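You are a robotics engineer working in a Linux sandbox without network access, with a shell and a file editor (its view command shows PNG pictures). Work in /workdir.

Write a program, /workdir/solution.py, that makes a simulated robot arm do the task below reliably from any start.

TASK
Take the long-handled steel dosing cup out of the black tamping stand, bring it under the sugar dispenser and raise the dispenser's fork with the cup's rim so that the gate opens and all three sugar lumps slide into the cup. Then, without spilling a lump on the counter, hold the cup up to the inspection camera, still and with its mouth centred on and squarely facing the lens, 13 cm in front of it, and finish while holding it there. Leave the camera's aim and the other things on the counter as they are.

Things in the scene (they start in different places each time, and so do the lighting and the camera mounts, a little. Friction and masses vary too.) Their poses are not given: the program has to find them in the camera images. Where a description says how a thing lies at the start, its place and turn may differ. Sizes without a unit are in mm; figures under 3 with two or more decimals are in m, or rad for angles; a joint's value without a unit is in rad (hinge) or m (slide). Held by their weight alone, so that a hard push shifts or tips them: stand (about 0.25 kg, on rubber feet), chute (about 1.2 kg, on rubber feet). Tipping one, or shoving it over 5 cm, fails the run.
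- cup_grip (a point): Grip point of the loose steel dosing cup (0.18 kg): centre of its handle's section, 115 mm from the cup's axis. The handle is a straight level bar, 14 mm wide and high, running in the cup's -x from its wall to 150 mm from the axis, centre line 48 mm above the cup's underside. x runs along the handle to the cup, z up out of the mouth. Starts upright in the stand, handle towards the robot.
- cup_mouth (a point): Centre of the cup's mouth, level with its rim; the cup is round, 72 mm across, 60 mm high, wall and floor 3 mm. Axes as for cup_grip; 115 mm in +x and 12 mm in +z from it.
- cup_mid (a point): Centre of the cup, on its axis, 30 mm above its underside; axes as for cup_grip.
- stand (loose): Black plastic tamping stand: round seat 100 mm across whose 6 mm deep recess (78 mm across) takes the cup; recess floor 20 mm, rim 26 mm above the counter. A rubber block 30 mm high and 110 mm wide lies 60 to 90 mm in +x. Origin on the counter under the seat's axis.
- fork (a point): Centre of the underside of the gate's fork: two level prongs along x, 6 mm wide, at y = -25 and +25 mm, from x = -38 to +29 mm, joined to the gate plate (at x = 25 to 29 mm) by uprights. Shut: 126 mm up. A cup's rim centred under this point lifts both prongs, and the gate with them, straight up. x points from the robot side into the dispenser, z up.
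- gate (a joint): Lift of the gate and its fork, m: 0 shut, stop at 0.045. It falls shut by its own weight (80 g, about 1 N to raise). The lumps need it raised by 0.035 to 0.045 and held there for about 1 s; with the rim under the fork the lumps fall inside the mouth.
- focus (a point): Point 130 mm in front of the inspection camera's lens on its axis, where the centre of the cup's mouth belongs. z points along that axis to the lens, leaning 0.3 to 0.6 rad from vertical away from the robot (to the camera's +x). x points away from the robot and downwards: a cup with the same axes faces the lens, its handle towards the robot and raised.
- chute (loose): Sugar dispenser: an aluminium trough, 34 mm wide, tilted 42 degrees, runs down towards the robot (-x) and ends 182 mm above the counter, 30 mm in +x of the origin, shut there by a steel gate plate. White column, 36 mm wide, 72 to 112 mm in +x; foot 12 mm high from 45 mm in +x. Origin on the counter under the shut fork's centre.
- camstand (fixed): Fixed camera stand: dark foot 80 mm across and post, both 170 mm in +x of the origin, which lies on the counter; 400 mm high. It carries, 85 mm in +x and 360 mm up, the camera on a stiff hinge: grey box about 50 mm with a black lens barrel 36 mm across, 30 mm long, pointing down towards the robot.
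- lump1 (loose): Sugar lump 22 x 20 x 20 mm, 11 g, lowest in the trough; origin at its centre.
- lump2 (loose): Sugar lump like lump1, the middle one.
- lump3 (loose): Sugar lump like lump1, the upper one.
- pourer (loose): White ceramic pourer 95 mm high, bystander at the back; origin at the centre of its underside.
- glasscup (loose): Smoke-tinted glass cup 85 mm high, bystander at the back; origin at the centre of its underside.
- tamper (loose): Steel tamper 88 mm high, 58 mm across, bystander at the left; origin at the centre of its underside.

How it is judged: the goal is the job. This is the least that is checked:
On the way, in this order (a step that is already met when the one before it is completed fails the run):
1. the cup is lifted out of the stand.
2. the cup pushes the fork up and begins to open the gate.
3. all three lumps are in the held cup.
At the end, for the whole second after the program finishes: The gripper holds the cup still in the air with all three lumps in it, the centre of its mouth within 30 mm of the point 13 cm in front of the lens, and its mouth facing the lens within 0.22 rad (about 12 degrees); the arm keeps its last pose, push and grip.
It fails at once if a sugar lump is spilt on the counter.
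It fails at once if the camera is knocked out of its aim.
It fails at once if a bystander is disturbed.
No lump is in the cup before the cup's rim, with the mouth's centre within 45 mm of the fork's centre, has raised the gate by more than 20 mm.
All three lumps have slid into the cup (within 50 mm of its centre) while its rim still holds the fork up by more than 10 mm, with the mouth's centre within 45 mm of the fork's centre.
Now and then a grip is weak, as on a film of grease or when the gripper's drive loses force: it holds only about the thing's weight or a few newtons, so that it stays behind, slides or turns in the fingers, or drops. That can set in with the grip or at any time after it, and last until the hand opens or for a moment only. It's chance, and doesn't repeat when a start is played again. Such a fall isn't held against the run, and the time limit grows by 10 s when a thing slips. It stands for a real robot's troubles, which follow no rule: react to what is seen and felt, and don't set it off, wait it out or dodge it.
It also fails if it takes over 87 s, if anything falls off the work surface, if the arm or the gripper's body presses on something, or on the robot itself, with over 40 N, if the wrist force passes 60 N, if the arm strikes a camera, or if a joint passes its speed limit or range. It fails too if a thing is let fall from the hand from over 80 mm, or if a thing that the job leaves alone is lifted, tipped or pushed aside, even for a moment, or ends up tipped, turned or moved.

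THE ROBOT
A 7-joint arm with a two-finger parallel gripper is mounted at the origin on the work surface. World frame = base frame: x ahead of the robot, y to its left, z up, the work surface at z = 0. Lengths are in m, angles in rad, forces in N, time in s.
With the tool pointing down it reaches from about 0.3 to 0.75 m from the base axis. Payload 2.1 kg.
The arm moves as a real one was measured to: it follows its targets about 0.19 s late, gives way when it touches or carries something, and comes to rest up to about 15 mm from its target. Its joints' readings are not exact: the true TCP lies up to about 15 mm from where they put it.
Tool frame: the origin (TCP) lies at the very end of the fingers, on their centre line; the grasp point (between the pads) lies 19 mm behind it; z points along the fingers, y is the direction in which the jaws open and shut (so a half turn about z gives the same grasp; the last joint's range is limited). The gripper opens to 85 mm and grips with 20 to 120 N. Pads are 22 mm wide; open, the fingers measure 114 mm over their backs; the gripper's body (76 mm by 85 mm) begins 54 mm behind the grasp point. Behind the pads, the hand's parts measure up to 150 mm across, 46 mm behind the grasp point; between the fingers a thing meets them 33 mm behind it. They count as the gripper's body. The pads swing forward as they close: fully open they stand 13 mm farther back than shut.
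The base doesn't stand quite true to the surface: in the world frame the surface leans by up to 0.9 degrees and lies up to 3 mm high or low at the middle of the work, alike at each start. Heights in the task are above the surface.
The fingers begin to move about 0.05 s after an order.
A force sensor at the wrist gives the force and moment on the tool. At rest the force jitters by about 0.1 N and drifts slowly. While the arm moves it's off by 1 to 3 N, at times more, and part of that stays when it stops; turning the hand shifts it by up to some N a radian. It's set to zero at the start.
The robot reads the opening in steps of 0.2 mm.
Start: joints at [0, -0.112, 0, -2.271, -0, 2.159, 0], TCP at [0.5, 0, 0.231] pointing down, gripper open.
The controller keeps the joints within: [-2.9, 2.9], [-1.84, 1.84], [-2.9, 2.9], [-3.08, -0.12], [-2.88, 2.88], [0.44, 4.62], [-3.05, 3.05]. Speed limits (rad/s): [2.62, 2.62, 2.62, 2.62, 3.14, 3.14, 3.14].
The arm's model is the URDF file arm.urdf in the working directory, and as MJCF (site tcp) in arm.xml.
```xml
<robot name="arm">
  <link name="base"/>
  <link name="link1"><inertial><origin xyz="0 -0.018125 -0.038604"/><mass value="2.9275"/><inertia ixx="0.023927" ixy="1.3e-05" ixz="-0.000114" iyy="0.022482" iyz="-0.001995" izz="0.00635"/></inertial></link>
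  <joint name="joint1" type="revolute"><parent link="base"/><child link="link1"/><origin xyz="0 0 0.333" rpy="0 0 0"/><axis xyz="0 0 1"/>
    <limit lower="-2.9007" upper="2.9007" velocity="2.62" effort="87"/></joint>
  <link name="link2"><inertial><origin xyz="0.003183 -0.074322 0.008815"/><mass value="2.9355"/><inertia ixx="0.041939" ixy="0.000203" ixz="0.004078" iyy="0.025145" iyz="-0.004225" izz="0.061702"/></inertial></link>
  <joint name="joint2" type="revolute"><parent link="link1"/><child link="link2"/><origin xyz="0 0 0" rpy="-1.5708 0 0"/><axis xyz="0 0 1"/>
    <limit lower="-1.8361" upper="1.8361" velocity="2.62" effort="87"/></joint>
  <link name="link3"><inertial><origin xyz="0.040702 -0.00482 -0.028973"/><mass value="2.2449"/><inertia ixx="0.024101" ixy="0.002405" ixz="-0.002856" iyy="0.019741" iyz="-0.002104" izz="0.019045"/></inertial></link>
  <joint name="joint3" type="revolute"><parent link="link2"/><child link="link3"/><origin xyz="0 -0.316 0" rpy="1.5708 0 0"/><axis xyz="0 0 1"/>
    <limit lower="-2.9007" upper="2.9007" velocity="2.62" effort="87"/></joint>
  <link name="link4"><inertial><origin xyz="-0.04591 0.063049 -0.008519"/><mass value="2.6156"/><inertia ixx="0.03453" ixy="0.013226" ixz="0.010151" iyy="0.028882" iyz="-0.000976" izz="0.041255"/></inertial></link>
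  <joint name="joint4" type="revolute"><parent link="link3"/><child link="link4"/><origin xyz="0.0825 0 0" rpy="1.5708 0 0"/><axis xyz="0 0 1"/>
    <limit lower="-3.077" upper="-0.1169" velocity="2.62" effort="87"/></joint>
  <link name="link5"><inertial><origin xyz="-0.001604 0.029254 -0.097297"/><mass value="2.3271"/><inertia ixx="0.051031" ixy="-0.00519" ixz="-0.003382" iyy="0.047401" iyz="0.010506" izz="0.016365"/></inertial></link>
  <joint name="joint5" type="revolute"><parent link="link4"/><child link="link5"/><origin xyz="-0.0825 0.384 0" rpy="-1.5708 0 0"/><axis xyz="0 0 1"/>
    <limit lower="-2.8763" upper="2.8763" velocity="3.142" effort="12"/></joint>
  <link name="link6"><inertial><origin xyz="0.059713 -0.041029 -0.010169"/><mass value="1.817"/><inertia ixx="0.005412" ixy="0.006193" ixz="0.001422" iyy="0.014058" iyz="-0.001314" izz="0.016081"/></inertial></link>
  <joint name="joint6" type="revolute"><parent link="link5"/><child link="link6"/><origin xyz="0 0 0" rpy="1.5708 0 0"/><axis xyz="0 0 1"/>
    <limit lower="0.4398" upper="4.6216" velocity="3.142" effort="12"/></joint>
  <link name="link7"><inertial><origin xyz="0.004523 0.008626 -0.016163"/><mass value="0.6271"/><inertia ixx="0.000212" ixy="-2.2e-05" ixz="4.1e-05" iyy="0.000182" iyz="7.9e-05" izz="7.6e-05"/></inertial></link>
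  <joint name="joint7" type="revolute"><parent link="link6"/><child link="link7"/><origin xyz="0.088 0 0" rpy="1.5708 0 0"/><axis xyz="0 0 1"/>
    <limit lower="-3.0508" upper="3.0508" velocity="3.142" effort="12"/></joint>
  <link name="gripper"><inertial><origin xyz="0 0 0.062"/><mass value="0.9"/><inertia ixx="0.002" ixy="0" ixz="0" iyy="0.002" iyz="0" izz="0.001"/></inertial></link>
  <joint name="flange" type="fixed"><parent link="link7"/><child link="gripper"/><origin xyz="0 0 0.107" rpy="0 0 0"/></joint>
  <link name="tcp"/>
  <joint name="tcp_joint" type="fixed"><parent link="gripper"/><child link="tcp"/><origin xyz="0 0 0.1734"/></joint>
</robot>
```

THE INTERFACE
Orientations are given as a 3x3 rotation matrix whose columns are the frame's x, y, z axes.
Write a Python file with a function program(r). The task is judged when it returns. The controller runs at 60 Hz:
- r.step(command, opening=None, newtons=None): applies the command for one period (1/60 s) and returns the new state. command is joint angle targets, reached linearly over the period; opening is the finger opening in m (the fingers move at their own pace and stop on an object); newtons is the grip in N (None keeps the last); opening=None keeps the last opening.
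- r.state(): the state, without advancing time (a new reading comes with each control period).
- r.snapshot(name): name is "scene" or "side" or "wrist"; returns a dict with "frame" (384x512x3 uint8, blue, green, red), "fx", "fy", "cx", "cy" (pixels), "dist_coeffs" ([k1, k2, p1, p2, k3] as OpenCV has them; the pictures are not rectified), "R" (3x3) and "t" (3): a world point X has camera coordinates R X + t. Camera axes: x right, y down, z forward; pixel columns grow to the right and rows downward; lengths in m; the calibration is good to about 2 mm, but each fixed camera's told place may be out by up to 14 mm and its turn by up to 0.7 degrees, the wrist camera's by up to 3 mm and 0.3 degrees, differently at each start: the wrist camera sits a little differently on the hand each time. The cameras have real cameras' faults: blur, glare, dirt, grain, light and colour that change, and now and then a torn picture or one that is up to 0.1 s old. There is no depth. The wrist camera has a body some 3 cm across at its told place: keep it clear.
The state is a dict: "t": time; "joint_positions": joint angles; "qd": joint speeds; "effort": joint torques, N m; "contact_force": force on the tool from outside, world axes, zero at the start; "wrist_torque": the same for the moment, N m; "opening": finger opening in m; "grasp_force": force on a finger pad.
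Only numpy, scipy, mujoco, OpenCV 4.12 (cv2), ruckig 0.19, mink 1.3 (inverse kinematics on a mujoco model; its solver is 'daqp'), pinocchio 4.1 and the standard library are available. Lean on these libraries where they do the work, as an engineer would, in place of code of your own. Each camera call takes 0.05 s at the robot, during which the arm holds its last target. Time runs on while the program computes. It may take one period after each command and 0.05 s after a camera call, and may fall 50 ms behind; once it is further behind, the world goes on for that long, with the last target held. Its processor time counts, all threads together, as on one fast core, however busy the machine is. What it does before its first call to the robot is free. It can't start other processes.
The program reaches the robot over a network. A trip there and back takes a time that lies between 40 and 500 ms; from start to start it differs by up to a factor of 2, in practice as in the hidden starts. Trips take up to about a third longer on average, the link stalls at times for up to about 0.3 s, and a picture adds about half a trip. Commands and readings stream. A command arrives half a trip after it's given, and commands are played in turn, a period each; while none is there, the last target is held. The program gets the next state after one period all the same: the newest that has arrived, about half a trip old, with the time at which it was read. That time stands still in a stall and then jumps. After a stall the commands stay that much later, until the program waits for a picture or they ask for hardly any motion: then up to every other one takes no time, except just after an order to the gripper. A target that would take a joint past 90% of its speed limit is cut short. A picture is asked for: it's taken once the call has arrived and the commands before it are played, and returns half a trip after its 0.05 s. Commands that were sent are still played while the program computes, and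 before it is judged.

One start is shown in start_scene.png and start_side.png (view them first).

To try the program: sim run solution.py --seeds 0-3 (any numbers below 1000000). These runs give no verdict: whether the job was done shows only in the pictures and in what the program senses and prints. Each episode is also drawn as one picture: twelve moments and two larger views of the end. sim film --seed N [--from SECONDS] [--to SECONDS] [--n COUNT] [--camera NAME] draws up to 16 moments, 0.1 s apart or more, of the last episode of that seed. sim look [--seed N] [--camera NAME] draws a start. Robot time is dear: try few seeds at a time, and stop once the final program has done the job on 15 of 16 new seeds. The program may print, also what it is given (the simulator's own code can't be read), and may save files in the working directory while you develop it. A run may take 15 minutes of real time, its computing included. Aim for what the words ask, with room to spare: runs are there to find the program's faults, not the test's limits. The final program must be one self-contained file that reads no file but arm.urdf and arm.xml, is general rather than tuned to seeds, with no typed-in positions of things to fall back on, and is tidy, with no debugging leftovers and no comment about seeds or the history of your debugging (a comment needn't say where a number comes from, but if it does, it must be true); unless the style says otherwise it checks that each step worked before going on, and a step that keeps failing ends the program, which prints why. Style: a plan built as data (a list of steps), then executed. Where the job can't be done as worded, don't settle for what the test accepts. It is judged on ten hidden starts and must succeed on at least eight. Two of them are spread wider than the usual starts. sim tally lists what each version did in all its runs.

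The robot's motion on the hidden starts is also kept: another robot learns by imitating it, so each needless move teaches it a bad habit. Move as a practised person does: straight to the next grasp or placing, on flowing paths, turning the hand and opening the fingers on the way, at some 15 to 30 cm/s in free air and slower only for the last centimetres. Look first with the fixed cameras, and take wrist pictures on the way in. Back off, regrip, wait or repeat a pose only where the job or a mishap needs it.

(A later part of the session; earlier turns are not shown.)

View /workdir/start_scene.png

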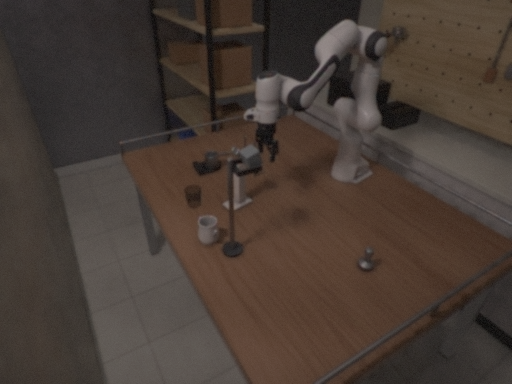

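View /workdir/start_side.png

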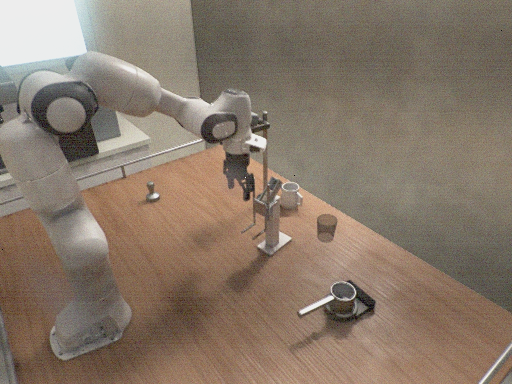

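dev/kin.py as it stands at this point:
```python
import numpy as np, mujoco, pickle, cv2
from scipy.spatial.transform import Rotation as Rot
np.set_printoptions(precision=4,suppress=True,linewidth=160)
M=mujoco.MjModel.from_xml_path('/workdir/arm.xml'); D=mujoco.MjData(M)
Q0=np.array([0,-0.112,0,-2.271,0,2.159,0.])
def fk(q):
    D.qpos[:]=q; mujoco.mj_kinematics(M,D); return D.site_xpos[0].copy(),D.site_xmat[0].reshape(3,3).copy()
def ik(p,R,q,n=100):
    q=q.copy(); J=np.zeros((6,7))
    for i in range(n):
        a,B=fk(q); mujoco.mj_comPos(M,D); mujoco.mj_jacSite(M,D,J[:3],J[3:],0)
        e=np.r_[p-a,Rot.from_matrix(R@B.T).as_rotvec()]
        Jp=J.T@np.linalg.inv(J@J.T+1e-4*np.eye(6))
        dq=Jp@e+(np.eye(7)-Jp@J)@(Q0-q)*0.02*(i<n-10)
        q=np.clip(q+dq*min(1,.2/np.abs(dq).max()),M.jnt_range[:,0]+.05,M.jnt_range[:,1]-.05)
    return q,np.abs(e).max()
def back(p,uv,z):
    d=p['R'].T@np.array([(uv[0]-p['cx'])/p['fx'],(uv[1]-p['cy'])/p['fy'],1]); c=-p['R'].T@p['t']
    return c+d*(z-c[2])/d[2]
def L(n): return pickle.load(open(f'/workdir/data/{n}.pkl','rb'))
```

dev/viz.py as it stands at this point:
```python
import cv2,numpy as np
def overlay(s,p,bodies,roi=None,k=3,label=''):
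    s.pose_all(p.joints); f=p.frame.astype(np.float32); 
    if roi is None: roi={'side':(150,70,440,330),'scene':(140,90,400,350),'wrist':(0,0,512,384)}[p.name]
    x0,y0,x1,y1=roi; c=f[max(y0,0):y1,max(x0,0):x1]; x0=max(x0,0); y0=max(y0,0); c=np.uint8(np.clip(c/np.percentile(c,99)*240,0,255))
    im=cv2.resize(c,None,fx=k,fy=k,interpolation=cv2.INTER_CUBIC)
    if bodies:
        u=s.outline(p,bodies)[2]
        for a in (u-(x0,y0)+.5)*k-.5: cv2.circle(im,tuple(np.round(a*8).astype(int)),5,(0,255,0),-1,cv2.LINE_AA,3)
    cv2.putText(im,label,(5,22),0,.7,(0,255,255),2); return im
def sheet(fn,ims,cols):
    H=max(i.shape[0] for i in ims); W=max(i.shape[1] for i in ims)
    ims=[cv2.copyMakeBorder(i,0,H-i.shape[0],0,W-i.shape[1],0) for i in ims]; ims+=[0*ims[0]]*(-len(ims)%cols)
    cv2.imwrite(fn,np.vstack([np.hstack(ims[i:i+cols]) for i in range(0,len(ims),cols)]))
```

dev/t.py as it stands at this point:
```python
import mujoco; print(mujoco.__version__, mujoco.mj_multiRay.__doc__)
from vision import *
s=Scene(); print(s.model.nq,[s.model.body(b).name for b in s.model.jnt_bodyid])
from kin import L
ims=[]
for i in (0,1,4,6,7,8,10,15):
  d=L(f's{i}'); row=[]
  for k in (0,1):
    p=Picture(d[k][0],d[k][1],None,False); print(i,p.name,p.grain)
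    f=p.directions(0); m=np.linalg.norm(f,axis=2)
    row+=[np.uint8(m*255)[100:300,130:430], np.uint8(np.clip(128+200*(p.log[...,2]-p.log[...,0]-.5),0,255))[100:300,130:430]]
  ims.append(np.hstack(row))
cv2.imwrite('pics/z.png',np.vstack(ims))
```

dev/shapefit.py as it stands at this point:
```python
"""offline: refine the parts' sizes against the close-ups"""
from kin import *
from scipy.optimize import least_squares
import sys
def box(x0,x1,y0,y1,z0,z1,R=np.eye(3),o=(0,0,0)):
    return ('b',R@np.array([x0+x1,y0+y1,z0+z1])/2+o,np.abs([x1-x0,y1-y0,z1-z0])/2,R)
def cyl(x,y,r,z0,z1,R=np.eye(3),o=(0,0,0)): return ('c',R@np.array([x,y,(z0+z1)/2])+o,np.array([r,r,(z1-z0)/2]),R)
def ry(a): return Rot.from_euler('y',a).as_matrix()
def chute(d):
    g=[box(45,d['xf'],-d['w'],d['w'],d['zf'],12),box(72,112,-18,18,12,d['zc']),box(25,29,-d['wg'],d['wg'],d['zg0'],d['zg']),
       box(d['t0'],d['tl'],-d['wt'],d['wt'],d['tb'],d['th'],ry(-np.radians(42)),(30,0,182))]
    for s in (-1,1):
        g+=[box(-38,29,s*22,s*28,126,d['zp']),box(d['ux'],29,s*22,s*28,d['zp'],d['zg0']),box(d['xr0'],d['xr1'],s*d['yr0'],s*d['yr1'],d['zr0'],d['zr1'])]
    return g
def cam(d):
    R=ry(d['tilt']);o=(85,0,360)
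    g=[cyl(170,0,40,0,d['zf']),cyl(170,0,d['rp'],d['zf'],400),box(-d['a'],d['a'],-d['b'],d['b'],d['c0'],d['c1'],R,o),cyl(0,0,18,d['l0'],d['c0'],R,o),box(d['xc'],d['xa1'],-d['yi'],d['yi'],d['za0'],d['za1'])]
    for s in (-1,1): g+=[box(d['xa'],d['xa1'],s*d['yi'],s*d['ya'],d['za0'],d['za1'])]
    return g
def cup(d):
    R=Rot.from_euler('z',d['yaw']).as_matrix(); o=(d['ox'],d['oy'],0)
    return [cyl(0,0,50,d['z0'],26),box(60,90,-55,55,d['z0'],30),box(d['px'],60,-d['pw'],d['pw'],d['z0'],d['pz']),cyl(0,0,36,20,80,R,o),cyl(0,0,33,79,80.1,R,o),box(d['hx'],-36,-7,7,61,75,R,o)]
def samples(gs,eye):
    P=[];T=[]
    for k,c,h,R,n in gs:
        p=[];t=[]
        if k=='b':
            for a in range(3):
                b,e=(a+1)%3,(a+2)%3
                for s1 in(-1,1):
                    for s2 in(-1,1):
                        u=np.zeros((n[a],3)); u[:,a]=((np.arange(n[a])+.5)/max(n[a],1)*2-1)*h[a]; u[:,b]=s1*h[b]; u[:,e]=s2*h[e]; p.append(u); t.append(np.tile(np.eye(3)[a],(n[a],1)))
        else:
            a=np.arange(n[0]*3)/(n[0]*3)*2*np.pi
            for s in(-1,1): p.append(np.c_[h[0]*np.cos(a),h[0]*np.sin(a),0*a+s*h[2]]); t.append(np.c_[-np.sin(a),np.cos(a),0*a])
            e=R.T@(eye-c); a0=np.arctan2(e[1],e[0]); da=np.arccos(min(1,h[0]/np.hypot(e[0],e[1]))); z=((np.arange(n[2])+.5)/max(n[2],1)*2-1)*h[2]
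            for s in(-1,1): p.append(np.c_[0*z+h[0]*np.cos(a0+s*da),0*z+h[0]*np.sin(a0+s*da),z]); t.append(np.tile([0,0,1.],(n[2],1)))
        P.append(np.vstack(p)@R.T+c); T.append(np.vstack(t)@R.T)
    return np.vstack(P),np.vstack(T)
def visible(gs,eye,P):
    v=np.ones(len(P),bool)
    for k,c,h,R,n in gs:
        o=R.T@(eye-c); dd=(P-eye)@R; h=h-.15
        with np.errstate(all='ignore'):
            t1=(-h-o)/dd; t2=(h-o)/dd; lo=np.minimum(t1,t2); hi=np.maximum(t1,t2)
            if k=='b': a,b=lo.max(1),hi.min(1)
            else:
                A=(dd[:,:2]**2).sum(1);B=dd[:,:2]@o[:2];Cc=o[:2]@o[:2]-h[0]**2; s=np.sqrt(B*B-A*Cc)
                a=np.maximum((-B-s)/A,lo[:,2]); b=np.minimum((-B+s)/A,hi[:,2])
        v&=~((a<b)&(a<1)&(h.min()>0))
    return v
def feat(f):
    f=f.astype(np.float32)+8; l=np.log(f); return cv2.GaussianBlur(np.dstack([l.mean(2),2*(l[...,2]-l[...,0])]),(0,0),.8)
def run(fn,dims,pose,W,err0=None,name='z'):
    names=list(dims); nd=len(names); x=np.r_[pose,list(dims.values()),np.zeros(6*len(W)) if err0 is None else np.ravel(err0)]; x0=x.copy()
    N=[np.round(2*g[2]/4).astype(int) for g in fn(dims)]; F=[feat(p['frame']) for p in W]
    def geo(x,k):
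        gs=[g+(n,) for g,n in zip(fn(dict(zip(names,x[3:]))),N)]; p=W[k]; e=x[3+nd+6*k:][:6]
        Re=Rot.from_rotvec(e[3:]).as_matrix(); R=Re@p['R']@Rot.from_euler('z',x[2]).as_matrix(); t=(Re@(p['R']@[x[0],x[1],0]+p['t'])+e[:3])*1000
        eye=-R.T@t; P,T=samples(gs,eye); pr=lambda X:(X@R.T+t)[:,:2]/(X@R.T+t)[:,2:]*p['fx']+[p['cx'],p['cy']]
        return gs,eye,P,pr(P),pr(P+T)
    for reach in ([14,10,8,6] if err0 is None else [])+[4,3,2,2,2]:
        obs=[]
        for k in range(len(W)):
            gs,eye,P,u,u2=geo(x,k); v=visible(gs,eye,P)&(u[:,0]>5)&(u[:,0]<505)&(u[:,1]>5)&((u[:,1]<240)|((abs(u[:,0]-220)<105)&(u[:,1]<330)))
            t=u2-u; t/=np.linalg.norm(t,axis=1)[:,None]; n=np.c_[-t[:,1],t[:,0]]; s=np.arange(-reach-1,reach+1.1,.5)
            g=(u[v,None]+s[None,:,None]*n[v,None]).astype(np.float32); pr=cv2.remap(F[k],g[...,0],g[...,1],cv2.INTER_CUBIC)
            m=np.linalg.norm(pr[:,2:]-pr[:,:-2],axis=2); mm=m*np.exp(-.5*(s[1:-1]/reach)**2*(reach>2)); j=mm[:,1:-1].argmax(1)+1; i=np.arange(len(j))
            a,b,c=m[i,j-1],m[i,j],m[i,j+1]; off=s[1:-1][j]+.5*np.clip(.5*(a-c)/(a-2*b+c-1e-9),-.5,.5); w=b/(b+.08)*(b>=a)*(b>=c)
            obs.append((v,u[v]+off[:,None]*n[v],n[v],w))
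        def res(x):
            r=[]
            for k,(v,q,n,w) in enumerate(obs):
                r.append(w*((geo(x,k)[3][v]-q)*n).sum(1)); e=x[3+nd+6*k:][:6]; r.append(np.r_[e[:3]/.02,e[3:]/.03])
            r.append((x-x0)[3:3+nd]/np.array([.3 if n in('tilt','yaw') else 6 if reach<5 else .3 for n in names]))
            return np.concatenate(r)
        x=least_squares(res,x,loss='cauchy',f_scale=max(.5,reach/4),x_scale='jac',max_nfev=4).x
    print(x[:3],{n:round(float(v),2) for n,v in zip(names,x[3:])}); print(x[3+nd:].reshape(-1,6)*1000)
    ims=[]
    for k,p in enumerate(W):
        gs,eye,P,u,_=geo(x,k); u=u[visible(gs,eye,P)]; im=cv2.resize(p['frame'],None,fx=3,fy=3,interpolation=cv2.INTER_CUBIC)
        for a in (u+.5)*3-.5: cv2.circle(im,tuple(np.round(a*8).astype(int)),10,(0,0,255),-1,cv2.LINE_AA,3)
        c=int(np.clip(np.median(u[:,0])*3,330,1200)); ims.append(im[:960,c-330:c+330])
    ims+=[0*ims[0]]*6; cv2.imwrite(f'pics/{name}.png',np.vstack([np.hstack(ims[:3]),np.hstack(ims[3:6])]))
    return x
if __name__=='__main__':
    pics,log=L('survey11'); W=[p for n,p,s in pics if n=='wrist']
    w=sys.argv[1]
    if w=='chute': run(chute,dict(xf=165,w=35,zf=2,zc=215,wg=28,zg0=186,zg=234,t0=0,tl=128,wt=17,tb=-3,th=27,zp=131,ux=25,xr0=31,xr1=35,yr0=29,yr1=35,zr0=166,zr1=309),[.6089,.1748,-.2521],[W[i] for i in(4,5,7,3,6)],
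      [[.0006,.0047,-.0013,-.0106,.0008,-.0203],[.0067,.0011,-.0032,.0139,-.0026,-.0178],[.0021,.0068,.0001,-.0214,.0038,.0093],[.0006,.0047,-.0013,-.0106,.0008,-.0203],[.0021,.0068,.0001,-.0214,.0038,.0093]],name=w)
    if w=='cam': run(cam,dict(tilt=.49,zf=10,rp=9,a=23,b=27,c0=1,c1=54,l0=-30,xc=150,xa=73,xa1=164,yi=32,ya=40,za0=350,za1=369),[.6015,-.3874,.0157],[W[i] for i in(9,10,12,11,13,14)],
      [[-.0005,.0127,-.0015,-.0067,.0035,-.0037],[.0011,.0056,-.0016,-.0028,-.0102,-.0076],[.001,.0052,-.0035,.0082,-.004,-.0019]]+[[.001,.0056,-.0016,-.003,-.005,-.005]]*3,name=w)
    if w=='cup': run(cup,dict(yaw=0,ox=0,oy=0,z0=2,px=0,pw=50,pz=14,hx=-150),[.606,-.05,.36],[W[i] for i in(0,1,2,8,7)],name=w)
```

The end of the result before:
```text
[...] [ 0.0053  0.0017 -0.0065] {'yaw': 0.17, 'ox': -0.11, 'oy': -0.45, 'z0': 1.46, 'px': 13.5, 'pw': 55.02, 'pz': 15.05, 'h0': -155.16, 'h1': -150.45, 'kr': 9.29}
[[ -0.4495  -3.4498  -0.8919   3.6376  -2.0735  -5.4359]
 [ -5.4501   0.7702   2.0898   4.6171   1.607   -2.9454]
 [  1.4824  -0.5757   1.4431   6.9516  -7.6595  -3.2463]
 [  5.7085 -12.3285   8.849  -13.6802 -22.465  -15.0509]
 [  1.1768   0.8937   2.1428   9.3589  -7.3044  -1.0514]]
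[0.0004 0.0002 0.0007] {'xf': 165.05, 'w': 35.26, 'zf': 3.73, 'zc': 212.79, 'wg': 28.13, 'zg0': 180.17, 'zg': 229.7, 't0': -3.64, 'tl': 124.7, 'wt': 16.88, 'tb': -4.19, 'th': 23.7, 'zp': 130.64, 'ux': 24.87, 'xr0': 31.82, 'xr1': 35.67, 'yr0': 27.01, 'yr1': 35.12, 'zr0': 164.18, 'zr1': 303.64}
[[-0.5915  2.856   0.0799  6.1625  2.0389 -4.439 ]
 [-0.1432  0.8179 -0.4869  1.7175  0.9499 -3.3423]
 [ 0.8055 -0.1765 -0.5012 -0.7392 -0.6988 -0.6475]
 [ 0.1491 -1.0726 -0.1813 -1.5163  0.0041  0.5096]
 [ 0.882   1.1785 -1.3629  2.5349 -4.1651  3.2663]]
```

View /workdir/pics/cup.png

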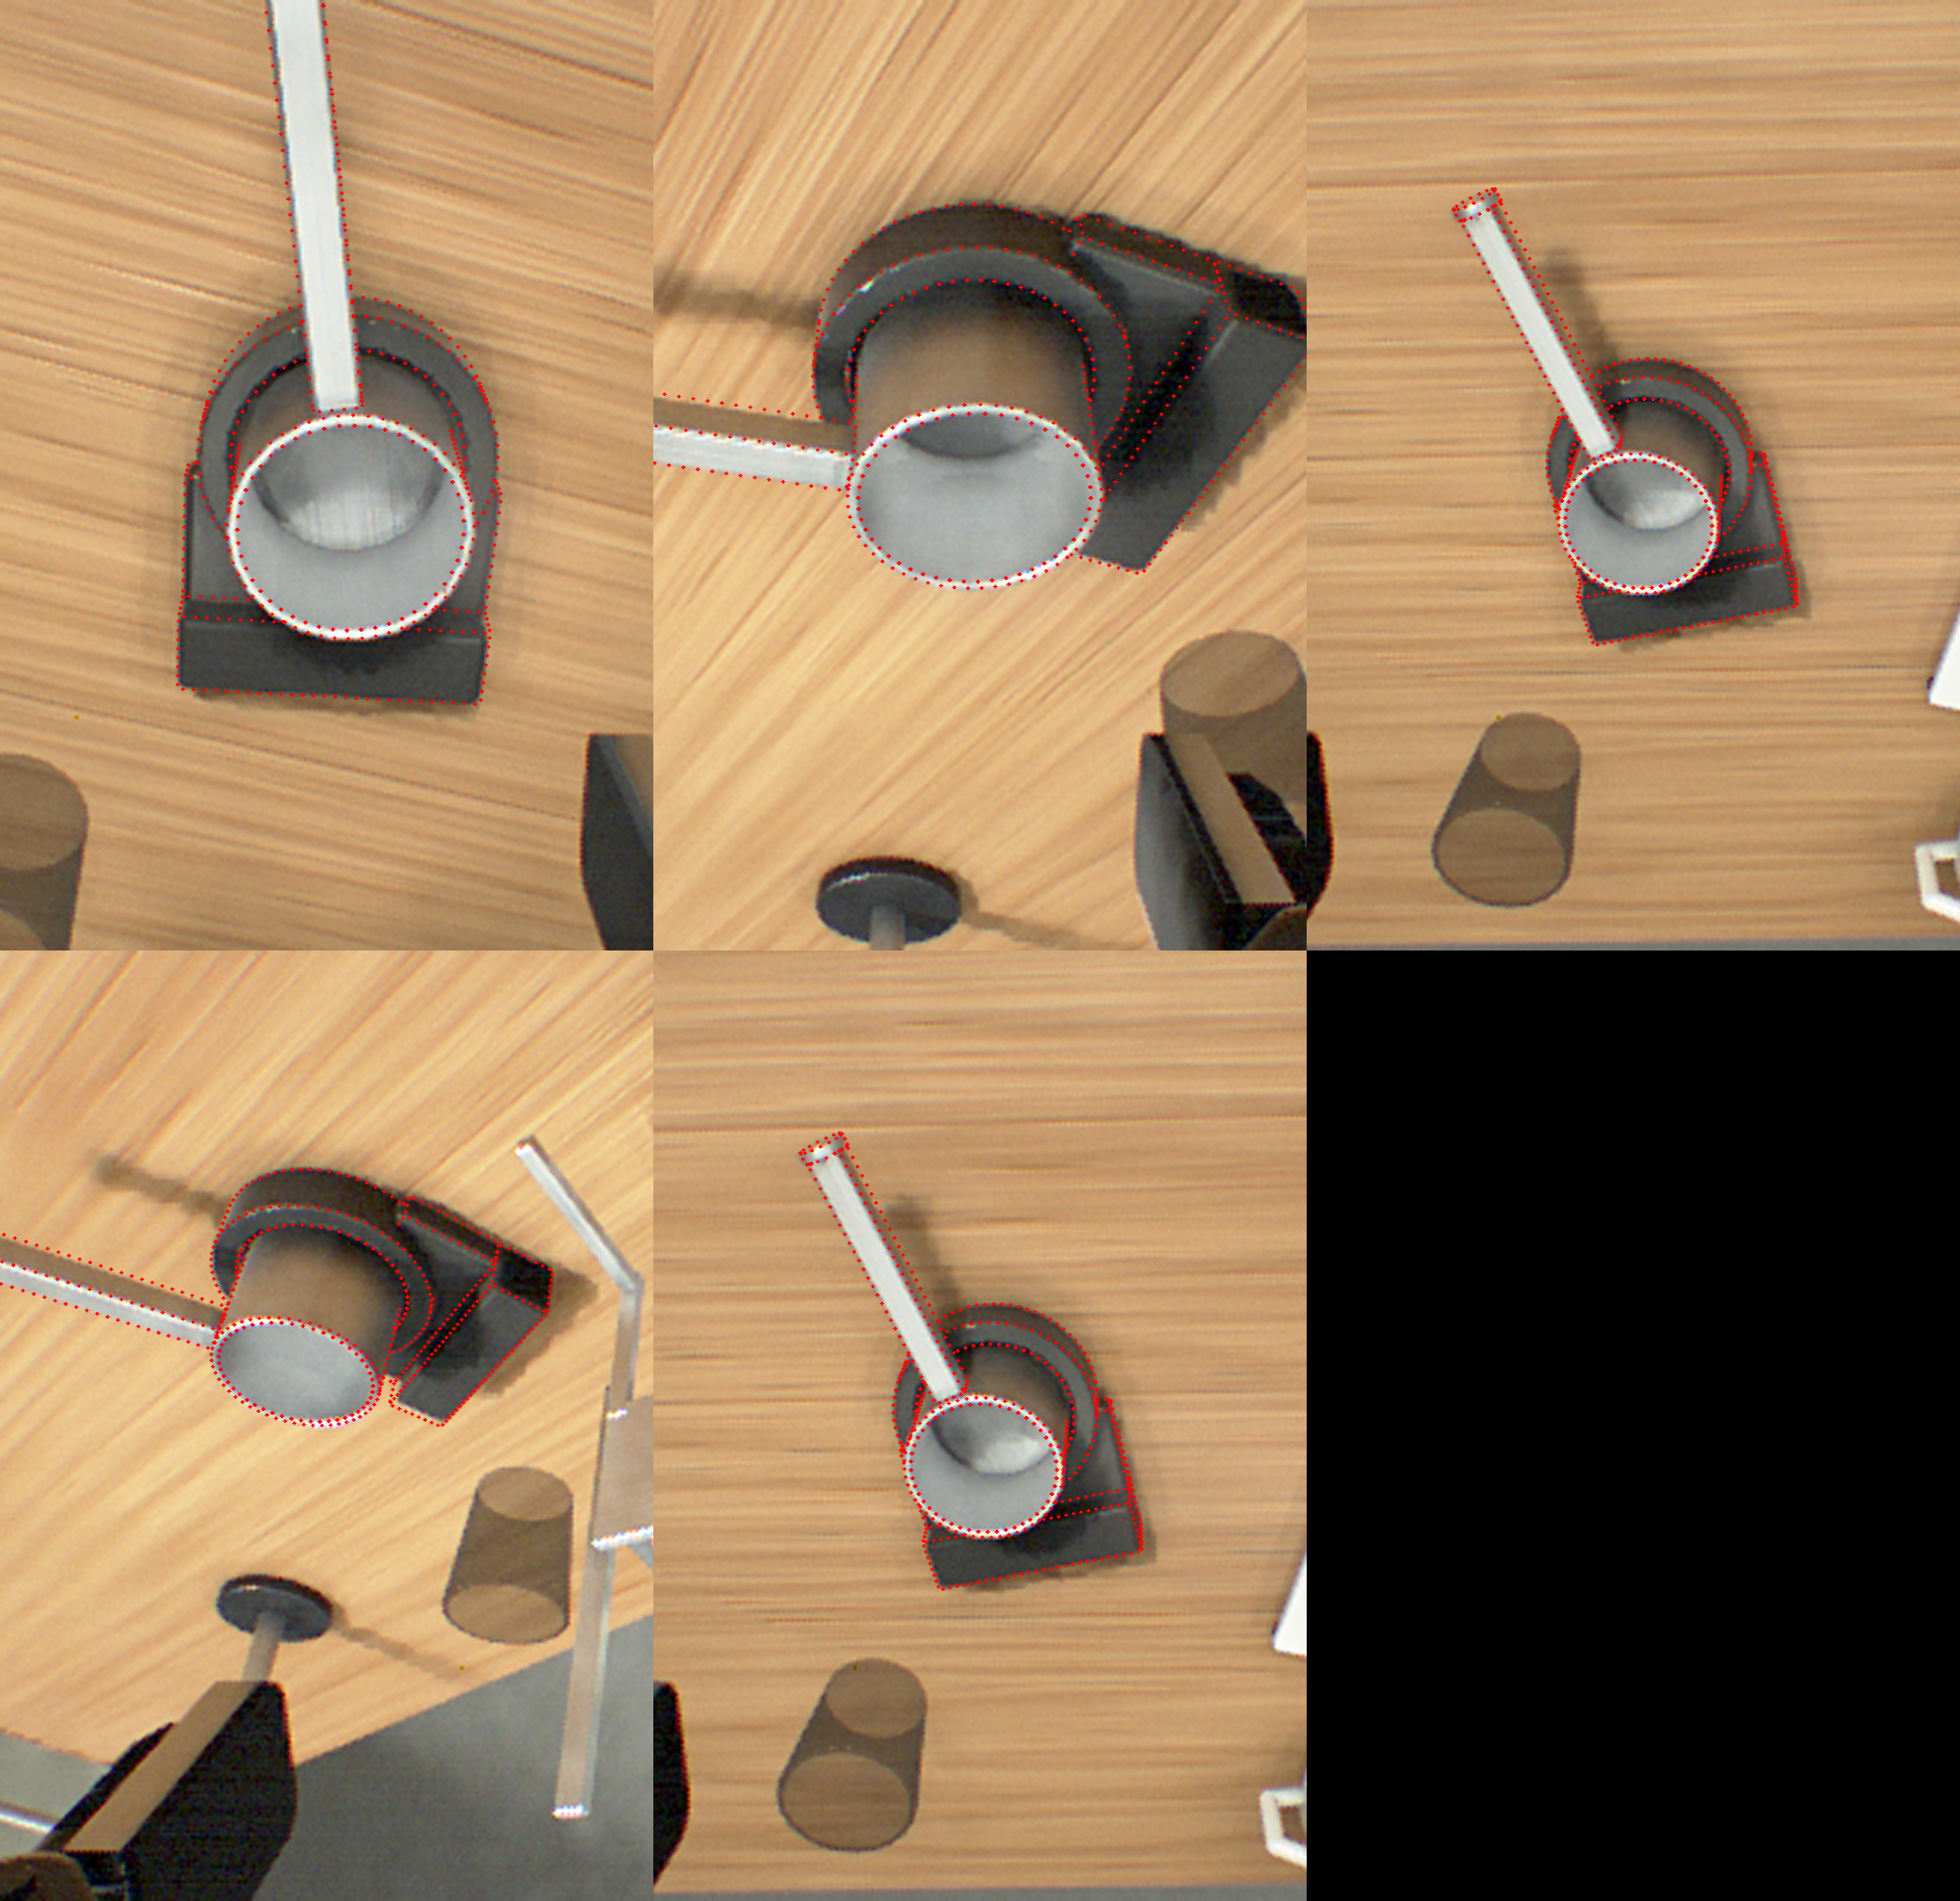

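```bash
cd /workdir; export OMP_NUM_THREADS=1 OPENBLAS_NUM_THREADS=1; cat > dev/t.py <<'E'
from kin import *
from viz import sheet
for s,g,p,t in [(0,(331,246),(283,207),(197,193)),(2,(339,243),(275,197),(193,186)),(4,(325,240),None,(194,182)),(5,(346,238),(294,203),(181,192)),(6,(319,238),(293,190),(187,184)),(7,(336,226),(278,198),(176,177)),(9,(329,241),None,(187,184)),(10,(334,243),(271,205),(201,185)),(11,(336,235),(299,196),(213,185)),(12,(336,241),None,(157,194)),(13,(335,246),None,(182,187)),(15,(336,240),(272,205),(159,185)),(8,None,(277,207),(203,182))]:
    c=L(f's{s}')[1][1]; print(s,*[back(c,u,0.005)[:2] if u else None for u in (g,p,t)])
pics,log=L('survey11')
t=np.array([s['t'] for c,s in log]); C=np.array([c for c,s in log]); Q=np.array([s['joint_positions'] for c,s in log])
V=np.array([s['qd'] for c,s in log]); E=np.array([s['effort'] for c,s in log]); T=np.array([s['wrist_torque'] for c,s in log])
from scipy.ndimage import uniform_filter1d as uf
A=np.gradient(uf(V,9,axis=0),axis=0)*60; tau=[]
for q,v,a,e in zip(Q,V,A,E):
    D.qpos[:]=q; D.qvel[:]=v; D.qacc[:]=a; mujoco.mj_inverse(M,D); tau.append(e-D.qfrc_inverse)
tau=np.array(tau)
for j in range(7):
    m=abs(V[:,j])>.02; x=np.linalg.lstsq(np.c_[np.sign(V[m,j]),V[m,j],np.ones(m.sum())],tau[m,j],rcond=None)[0]; print(j,x)
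Z=np.array([fk(q)[1] for q in Q]); m=abs(V).max(1)<.01
X=np.stack([np.cross(Z[m][:,:,k],[0,0,-1])-np.cross(Z[0][:,k],[0,0,-1]) for k in range(3)],2).reshape(-1,3); x=np.linalg.lstsq(X,T[m].ravel(),rcond=None)[0]; print('hand moment',x,(T[m].ravel()-X@x).std())
ims=[]
for s in (0,8,9,10):
    f=L(f's{s}')[2][1]['frame']
    ims+= [cv2.resize(np.uint8(255*(f[225:345,x:x+140]/255)**.6),None,fx=6,fy=6,interpolation=cv2.INTER_CUBIC) for x in (0,315)]
ims=ims[:4]+[cv2.resize(L('s7')[k][1]['frame'][110:230,190:330],None,fx=6,fy=6,interpolation=cv2.INTER_CUBIC)*m for k,m in ((1,1),(0,3))]
sheet('pics/z.png',ims,2)
E
python dev/t.py
```

View /workdir/pics/z.png

```text
0 [ 0.7474 -0.1937] [0.7631 0.0966] [0.5254 0.4   ]
2 [ 0.8158 -0.1935] [0.8164 0.1822] [0.5692 0.4721]
4 [ 0.743  -0.1492] None [0.5225 0.4958]
5 [ 0.8341 -0.1662] [0.8433 0.1367] [0.5007 0.5364]
6 [ 0.7872 -0.0947] [0.9276 0.2312] [0.539  0.5366]
7 [ 0.8094 -0.1142] [0.7549 0.1752] [0.4832 0.6194]
9 [ 0.7773 -0.1405] None [0.5197 0.5139]
10 [ 0.8051 -0.1485] [0.7561 0.1786] [0.5825 0.4859]
11 [ 0.808  -0.1228] [0.8606 0.1648] [0.5874 0.4606]
12 [ 0.7732 -0.1544] None [0.3746 0.5613]
13 [ 0.7751 -0.1783] None [0.5062 0.5365]
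15 [ 0.8103 -0.1609] [0.7569 0.1597] [0.4313 0.5909]
8 None [0.7585 0.1225] [0.6002 0.4827]
0 [ 0.8479 -0.1419 -0.2935]
1 [ 0.9698  0.2775 -0.7295]
2 [ 0.571   0.5067 -0.3181]
3 [ 0.8482  0.0107 -0.2698]
4 [0.8404 0.1714 0.1756]
5 [ 0.8026  0.0128 -0.0762]
6 [0.3511 0.0335 0.002 ]
hand moment [0.0237 0.0686 1.2925] 0.009346336639606493
```

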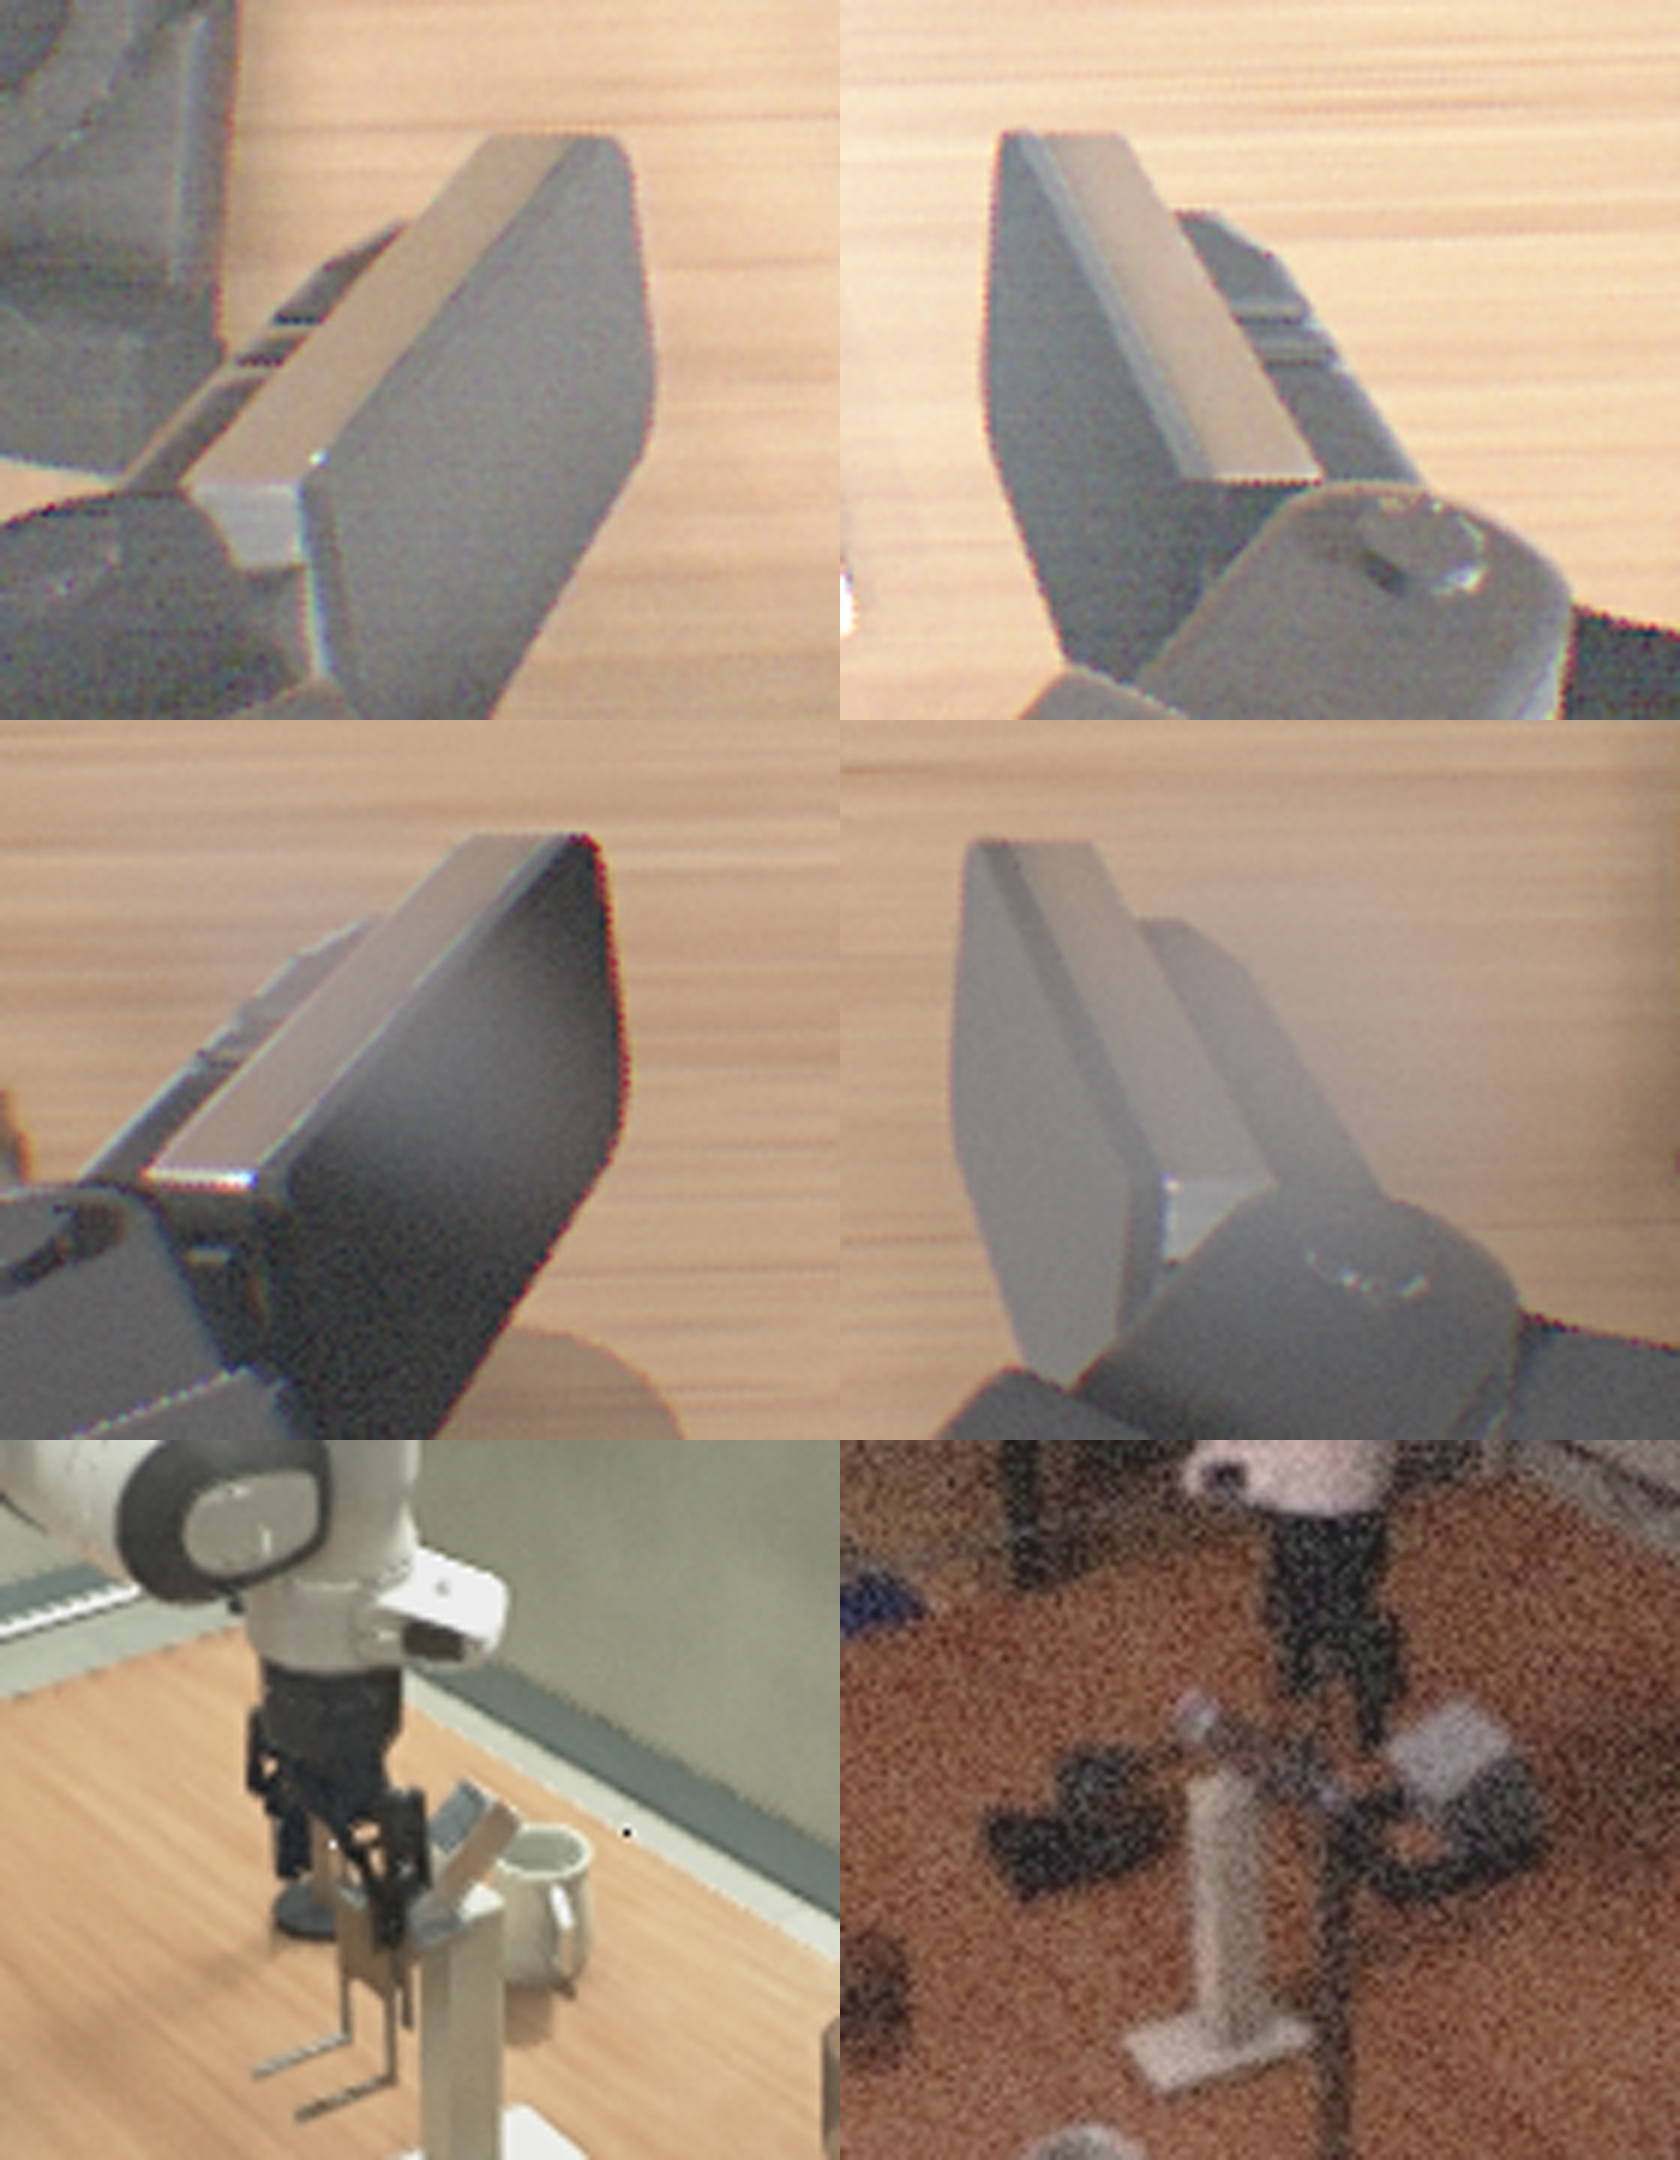

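```bash
cd /workdir; export OMP_NUM_THREADS=1 OPENBLAS_NUM_THREADS=1; cat > dev/t.py <<'E'
from kin import *
import shapefit as sf, re
src=open('dev/shapefit.py').read().replace("((u[:,1]<240)|((abs(u[:,0]-220)<105)&(u[:,1]<330)))","(u[:,1]<318)").replace("e[:3]/.02,e[3:]/.03","e[:3]/.0017,e[3:]/.002").replace("r.append((x-x0)[3:3+nd]","r.append(x[:3]/1e-6); r.append((x-x0)[3:3+nd]").replace("ims.append(im[:960,c-330:c+330])","ims.append(np.hstack([im[660:1060,50:380],im[660:1060,950:1280]]))").replace("[14,10,8,6]","[8,6,6,4]").replace("/4).astype","/2).astype").replace("__main__","x")
g={}; exec(src,g)
W=[]
for s in range(16):
    n,p,st=L(f's{s}')[2]; a,B=fk(st['joint_positions']); o=a-.1734*B[:,2]; W.append(dict(p,R=p['R']@B,t=p['R']@o+p['t']))
def pads(d): return [g['box'](d['x0'],d['x1'],s*d['yi'],s*d['yo'],d['z0'],d['z1']) for s in(-1,1)]
x=g['run'](pads,dict(x0=-10,x1=11,yi=42.7,yo=50,z0=121,z1=157),[0,0,0],W); print(x[9:].reshape(-1,6).mean(0))
E
python dev/t.py
```

View /workdir/pics/z.png

```text
[ 0. -0.  0.] {'x0': -10.45, 'x1': 13.37, 'yi': 44.12, 'yo': 49.39, 'z0': 120.53, 'z1': 161.16}
[[  2.3054   0.8673  -0.1172  -0.5574  -8.4271   1.2194]
 [ -5.108    1.2451   0.0363  -1.6203  18.0899   0.1814]
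 [  0.517    1.2181   1.1295  -0.0474  -0.2229   0.738 ]
 [  1.5525  -0.6142  -0.7987  -0.5859  -7.476    4.7678]
 [  1.1518  -1.7918   2.017   -0.1446  -7.3119  -0.0509]
 [  2.0726  -3.201    1.0439  -0.1255  -7.5104   5.5755]
 [  0.4295  -0.5359  -1.5138   0.0254  -0.5181 -12.7655]
 [  0.4993  -1.6853  -0.1488 -10.734   -8.8948  -0.0437]
 [  0.3272   0.0027   0.2081  -0.345  -10.3332   0.1658]
 [  1.7707  -0.4458  -0.6702   0.2147  -3.2307   0.8521]
 [ -0.5019   0.3736   2.1919  -0.2241  -9.9159  -2.1056]
 [  2.2018   1.035    2.2234  -0.4002  -9.9152   0.2904]
 [  3.2323  -1.0327  -1.243   -0.0999 -21.0937   7.9927]
 [  1.6634  -0.382   -0.9972  -0.0778  -0.6161  -0.4199]
 [  2.1776   0.6135   0.3379   0.9769 -10.214    0.2476]
 [ -0.617    1.1498   4.3251  -0.0277  -0.2759   0.2816]]
[ 0.0009 -0.0002  0.0005 -0.0009 -0.0055  0.0004]
```

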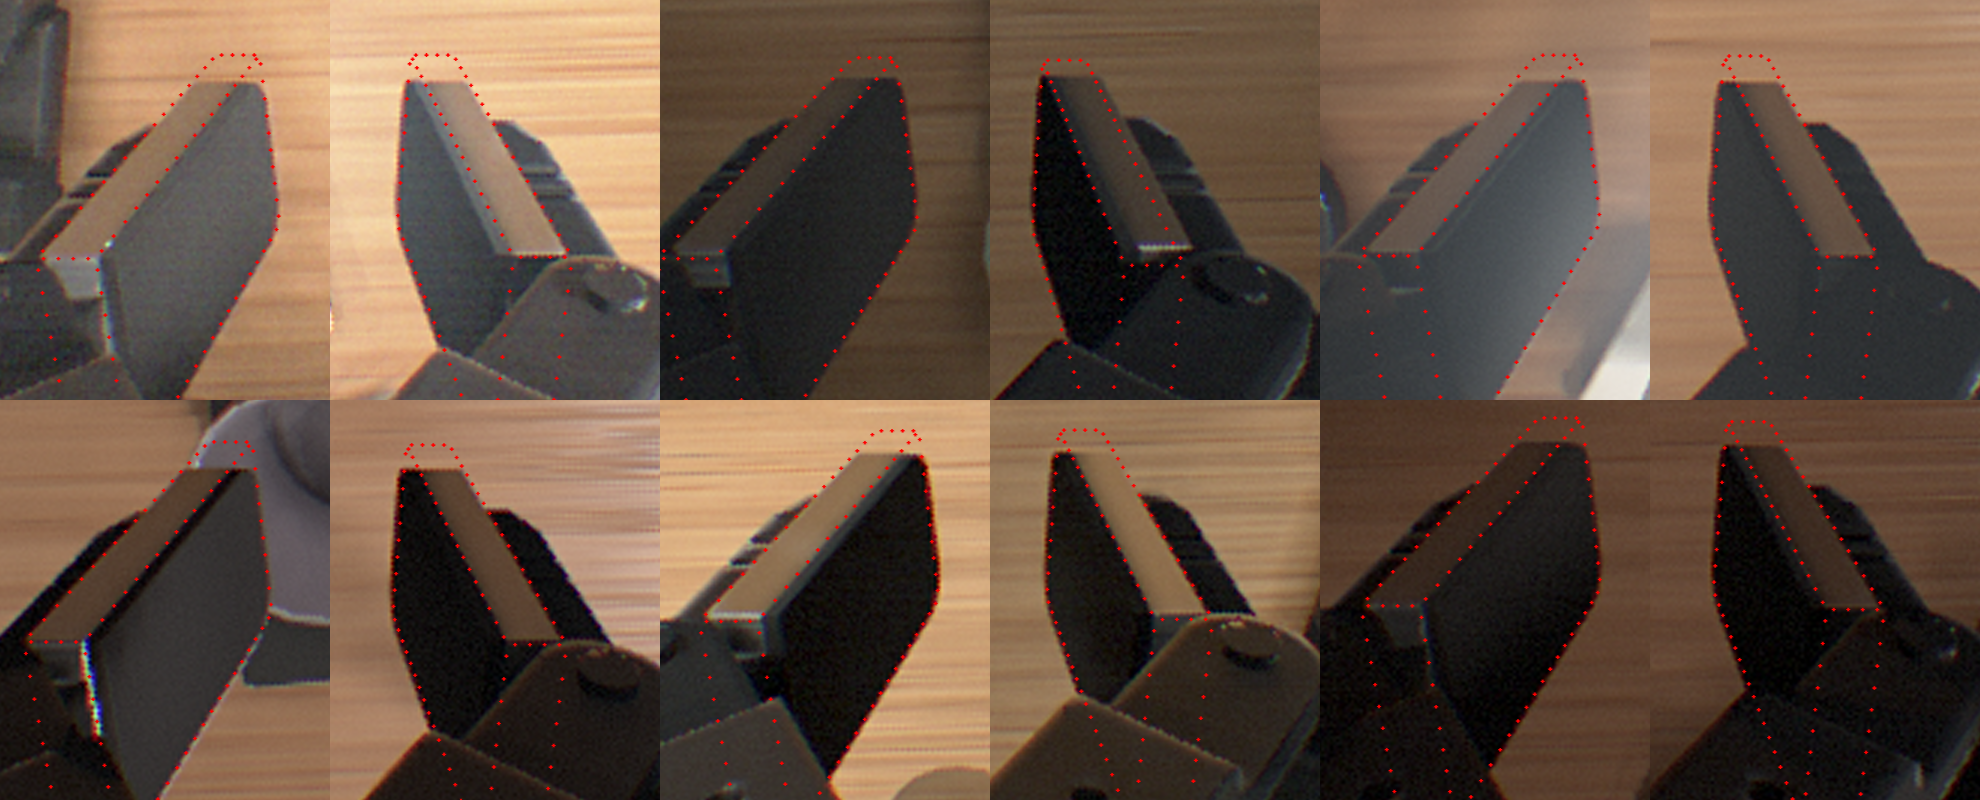

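```bash
cd /workdir; export OMP_NUM_THREADS=1 OPENBLAS_NUM_THREADS=1; python - <<'E'
s=open('dev/t.py').read()
a=s.index('def pads')
s=s[:a]+'''def pads(d): return sum([[g['box'](d['x0'],d['x0']+.1,s*44,s*49,d['z1']-.1,d['z1']),g['box'](-7,7,s*42.7,s*42.8,d['z2']-.1,d['z2']),g['box'](d['x1']-.1,d['x1'],s*42.7,s*42.8,130,152)] for s in(-1,1)],[])
x=g['run'](pads,dict(x0=-10,x1=11,z1=157,z2=157),[0,0,0],W); print(x[7:].reshape(-1,6).mean(0))
'''
s=s.replace('e[:3]/.0017,e[3:]/.002','e[:3]/.006,e[3:]/.003')
open('dev/t.py','w').write(s)
E
python dev/t.py
```

View /workdir/pics/z.png

```text
[0. 0. 0.] {'x0': -10.0, 'x1': 11.0, 'z1': 157.0, 'z2': 157.0}
[[0. 0. 0. 0. 0. 0.]
 [0. 0. 0. 0. 0. 0.]
 [0. 0. 0. 0. 0. 0.]
 [0. 0. 0. 0. 0. 0.]
 [0. 0. 0. 0. 0. 0.]
 [0. 0. 0. 0. 0. 0.]
 [0. 0. 0. 0. 0. 0.]
 [0. 0. 0. 0. 0. 0.]
 [0. 0. 0. 0. 0. 0.]
 [0. 0. 0. 0. 0. 0.]
 [0. 0. 0. 0. 0. 0.]
 [0. 0. 0. 0. 0. 0.]
 [0. 0. 0. 0. 0. 0.]
 [0. 0. 0. 0. 0. 0.]
 [0. 0. 0. 0. 0. 0.]
 [0. 0. 0. 0. 0. 0.]]
[0. 0. 0. 0. 0. 0.]
```

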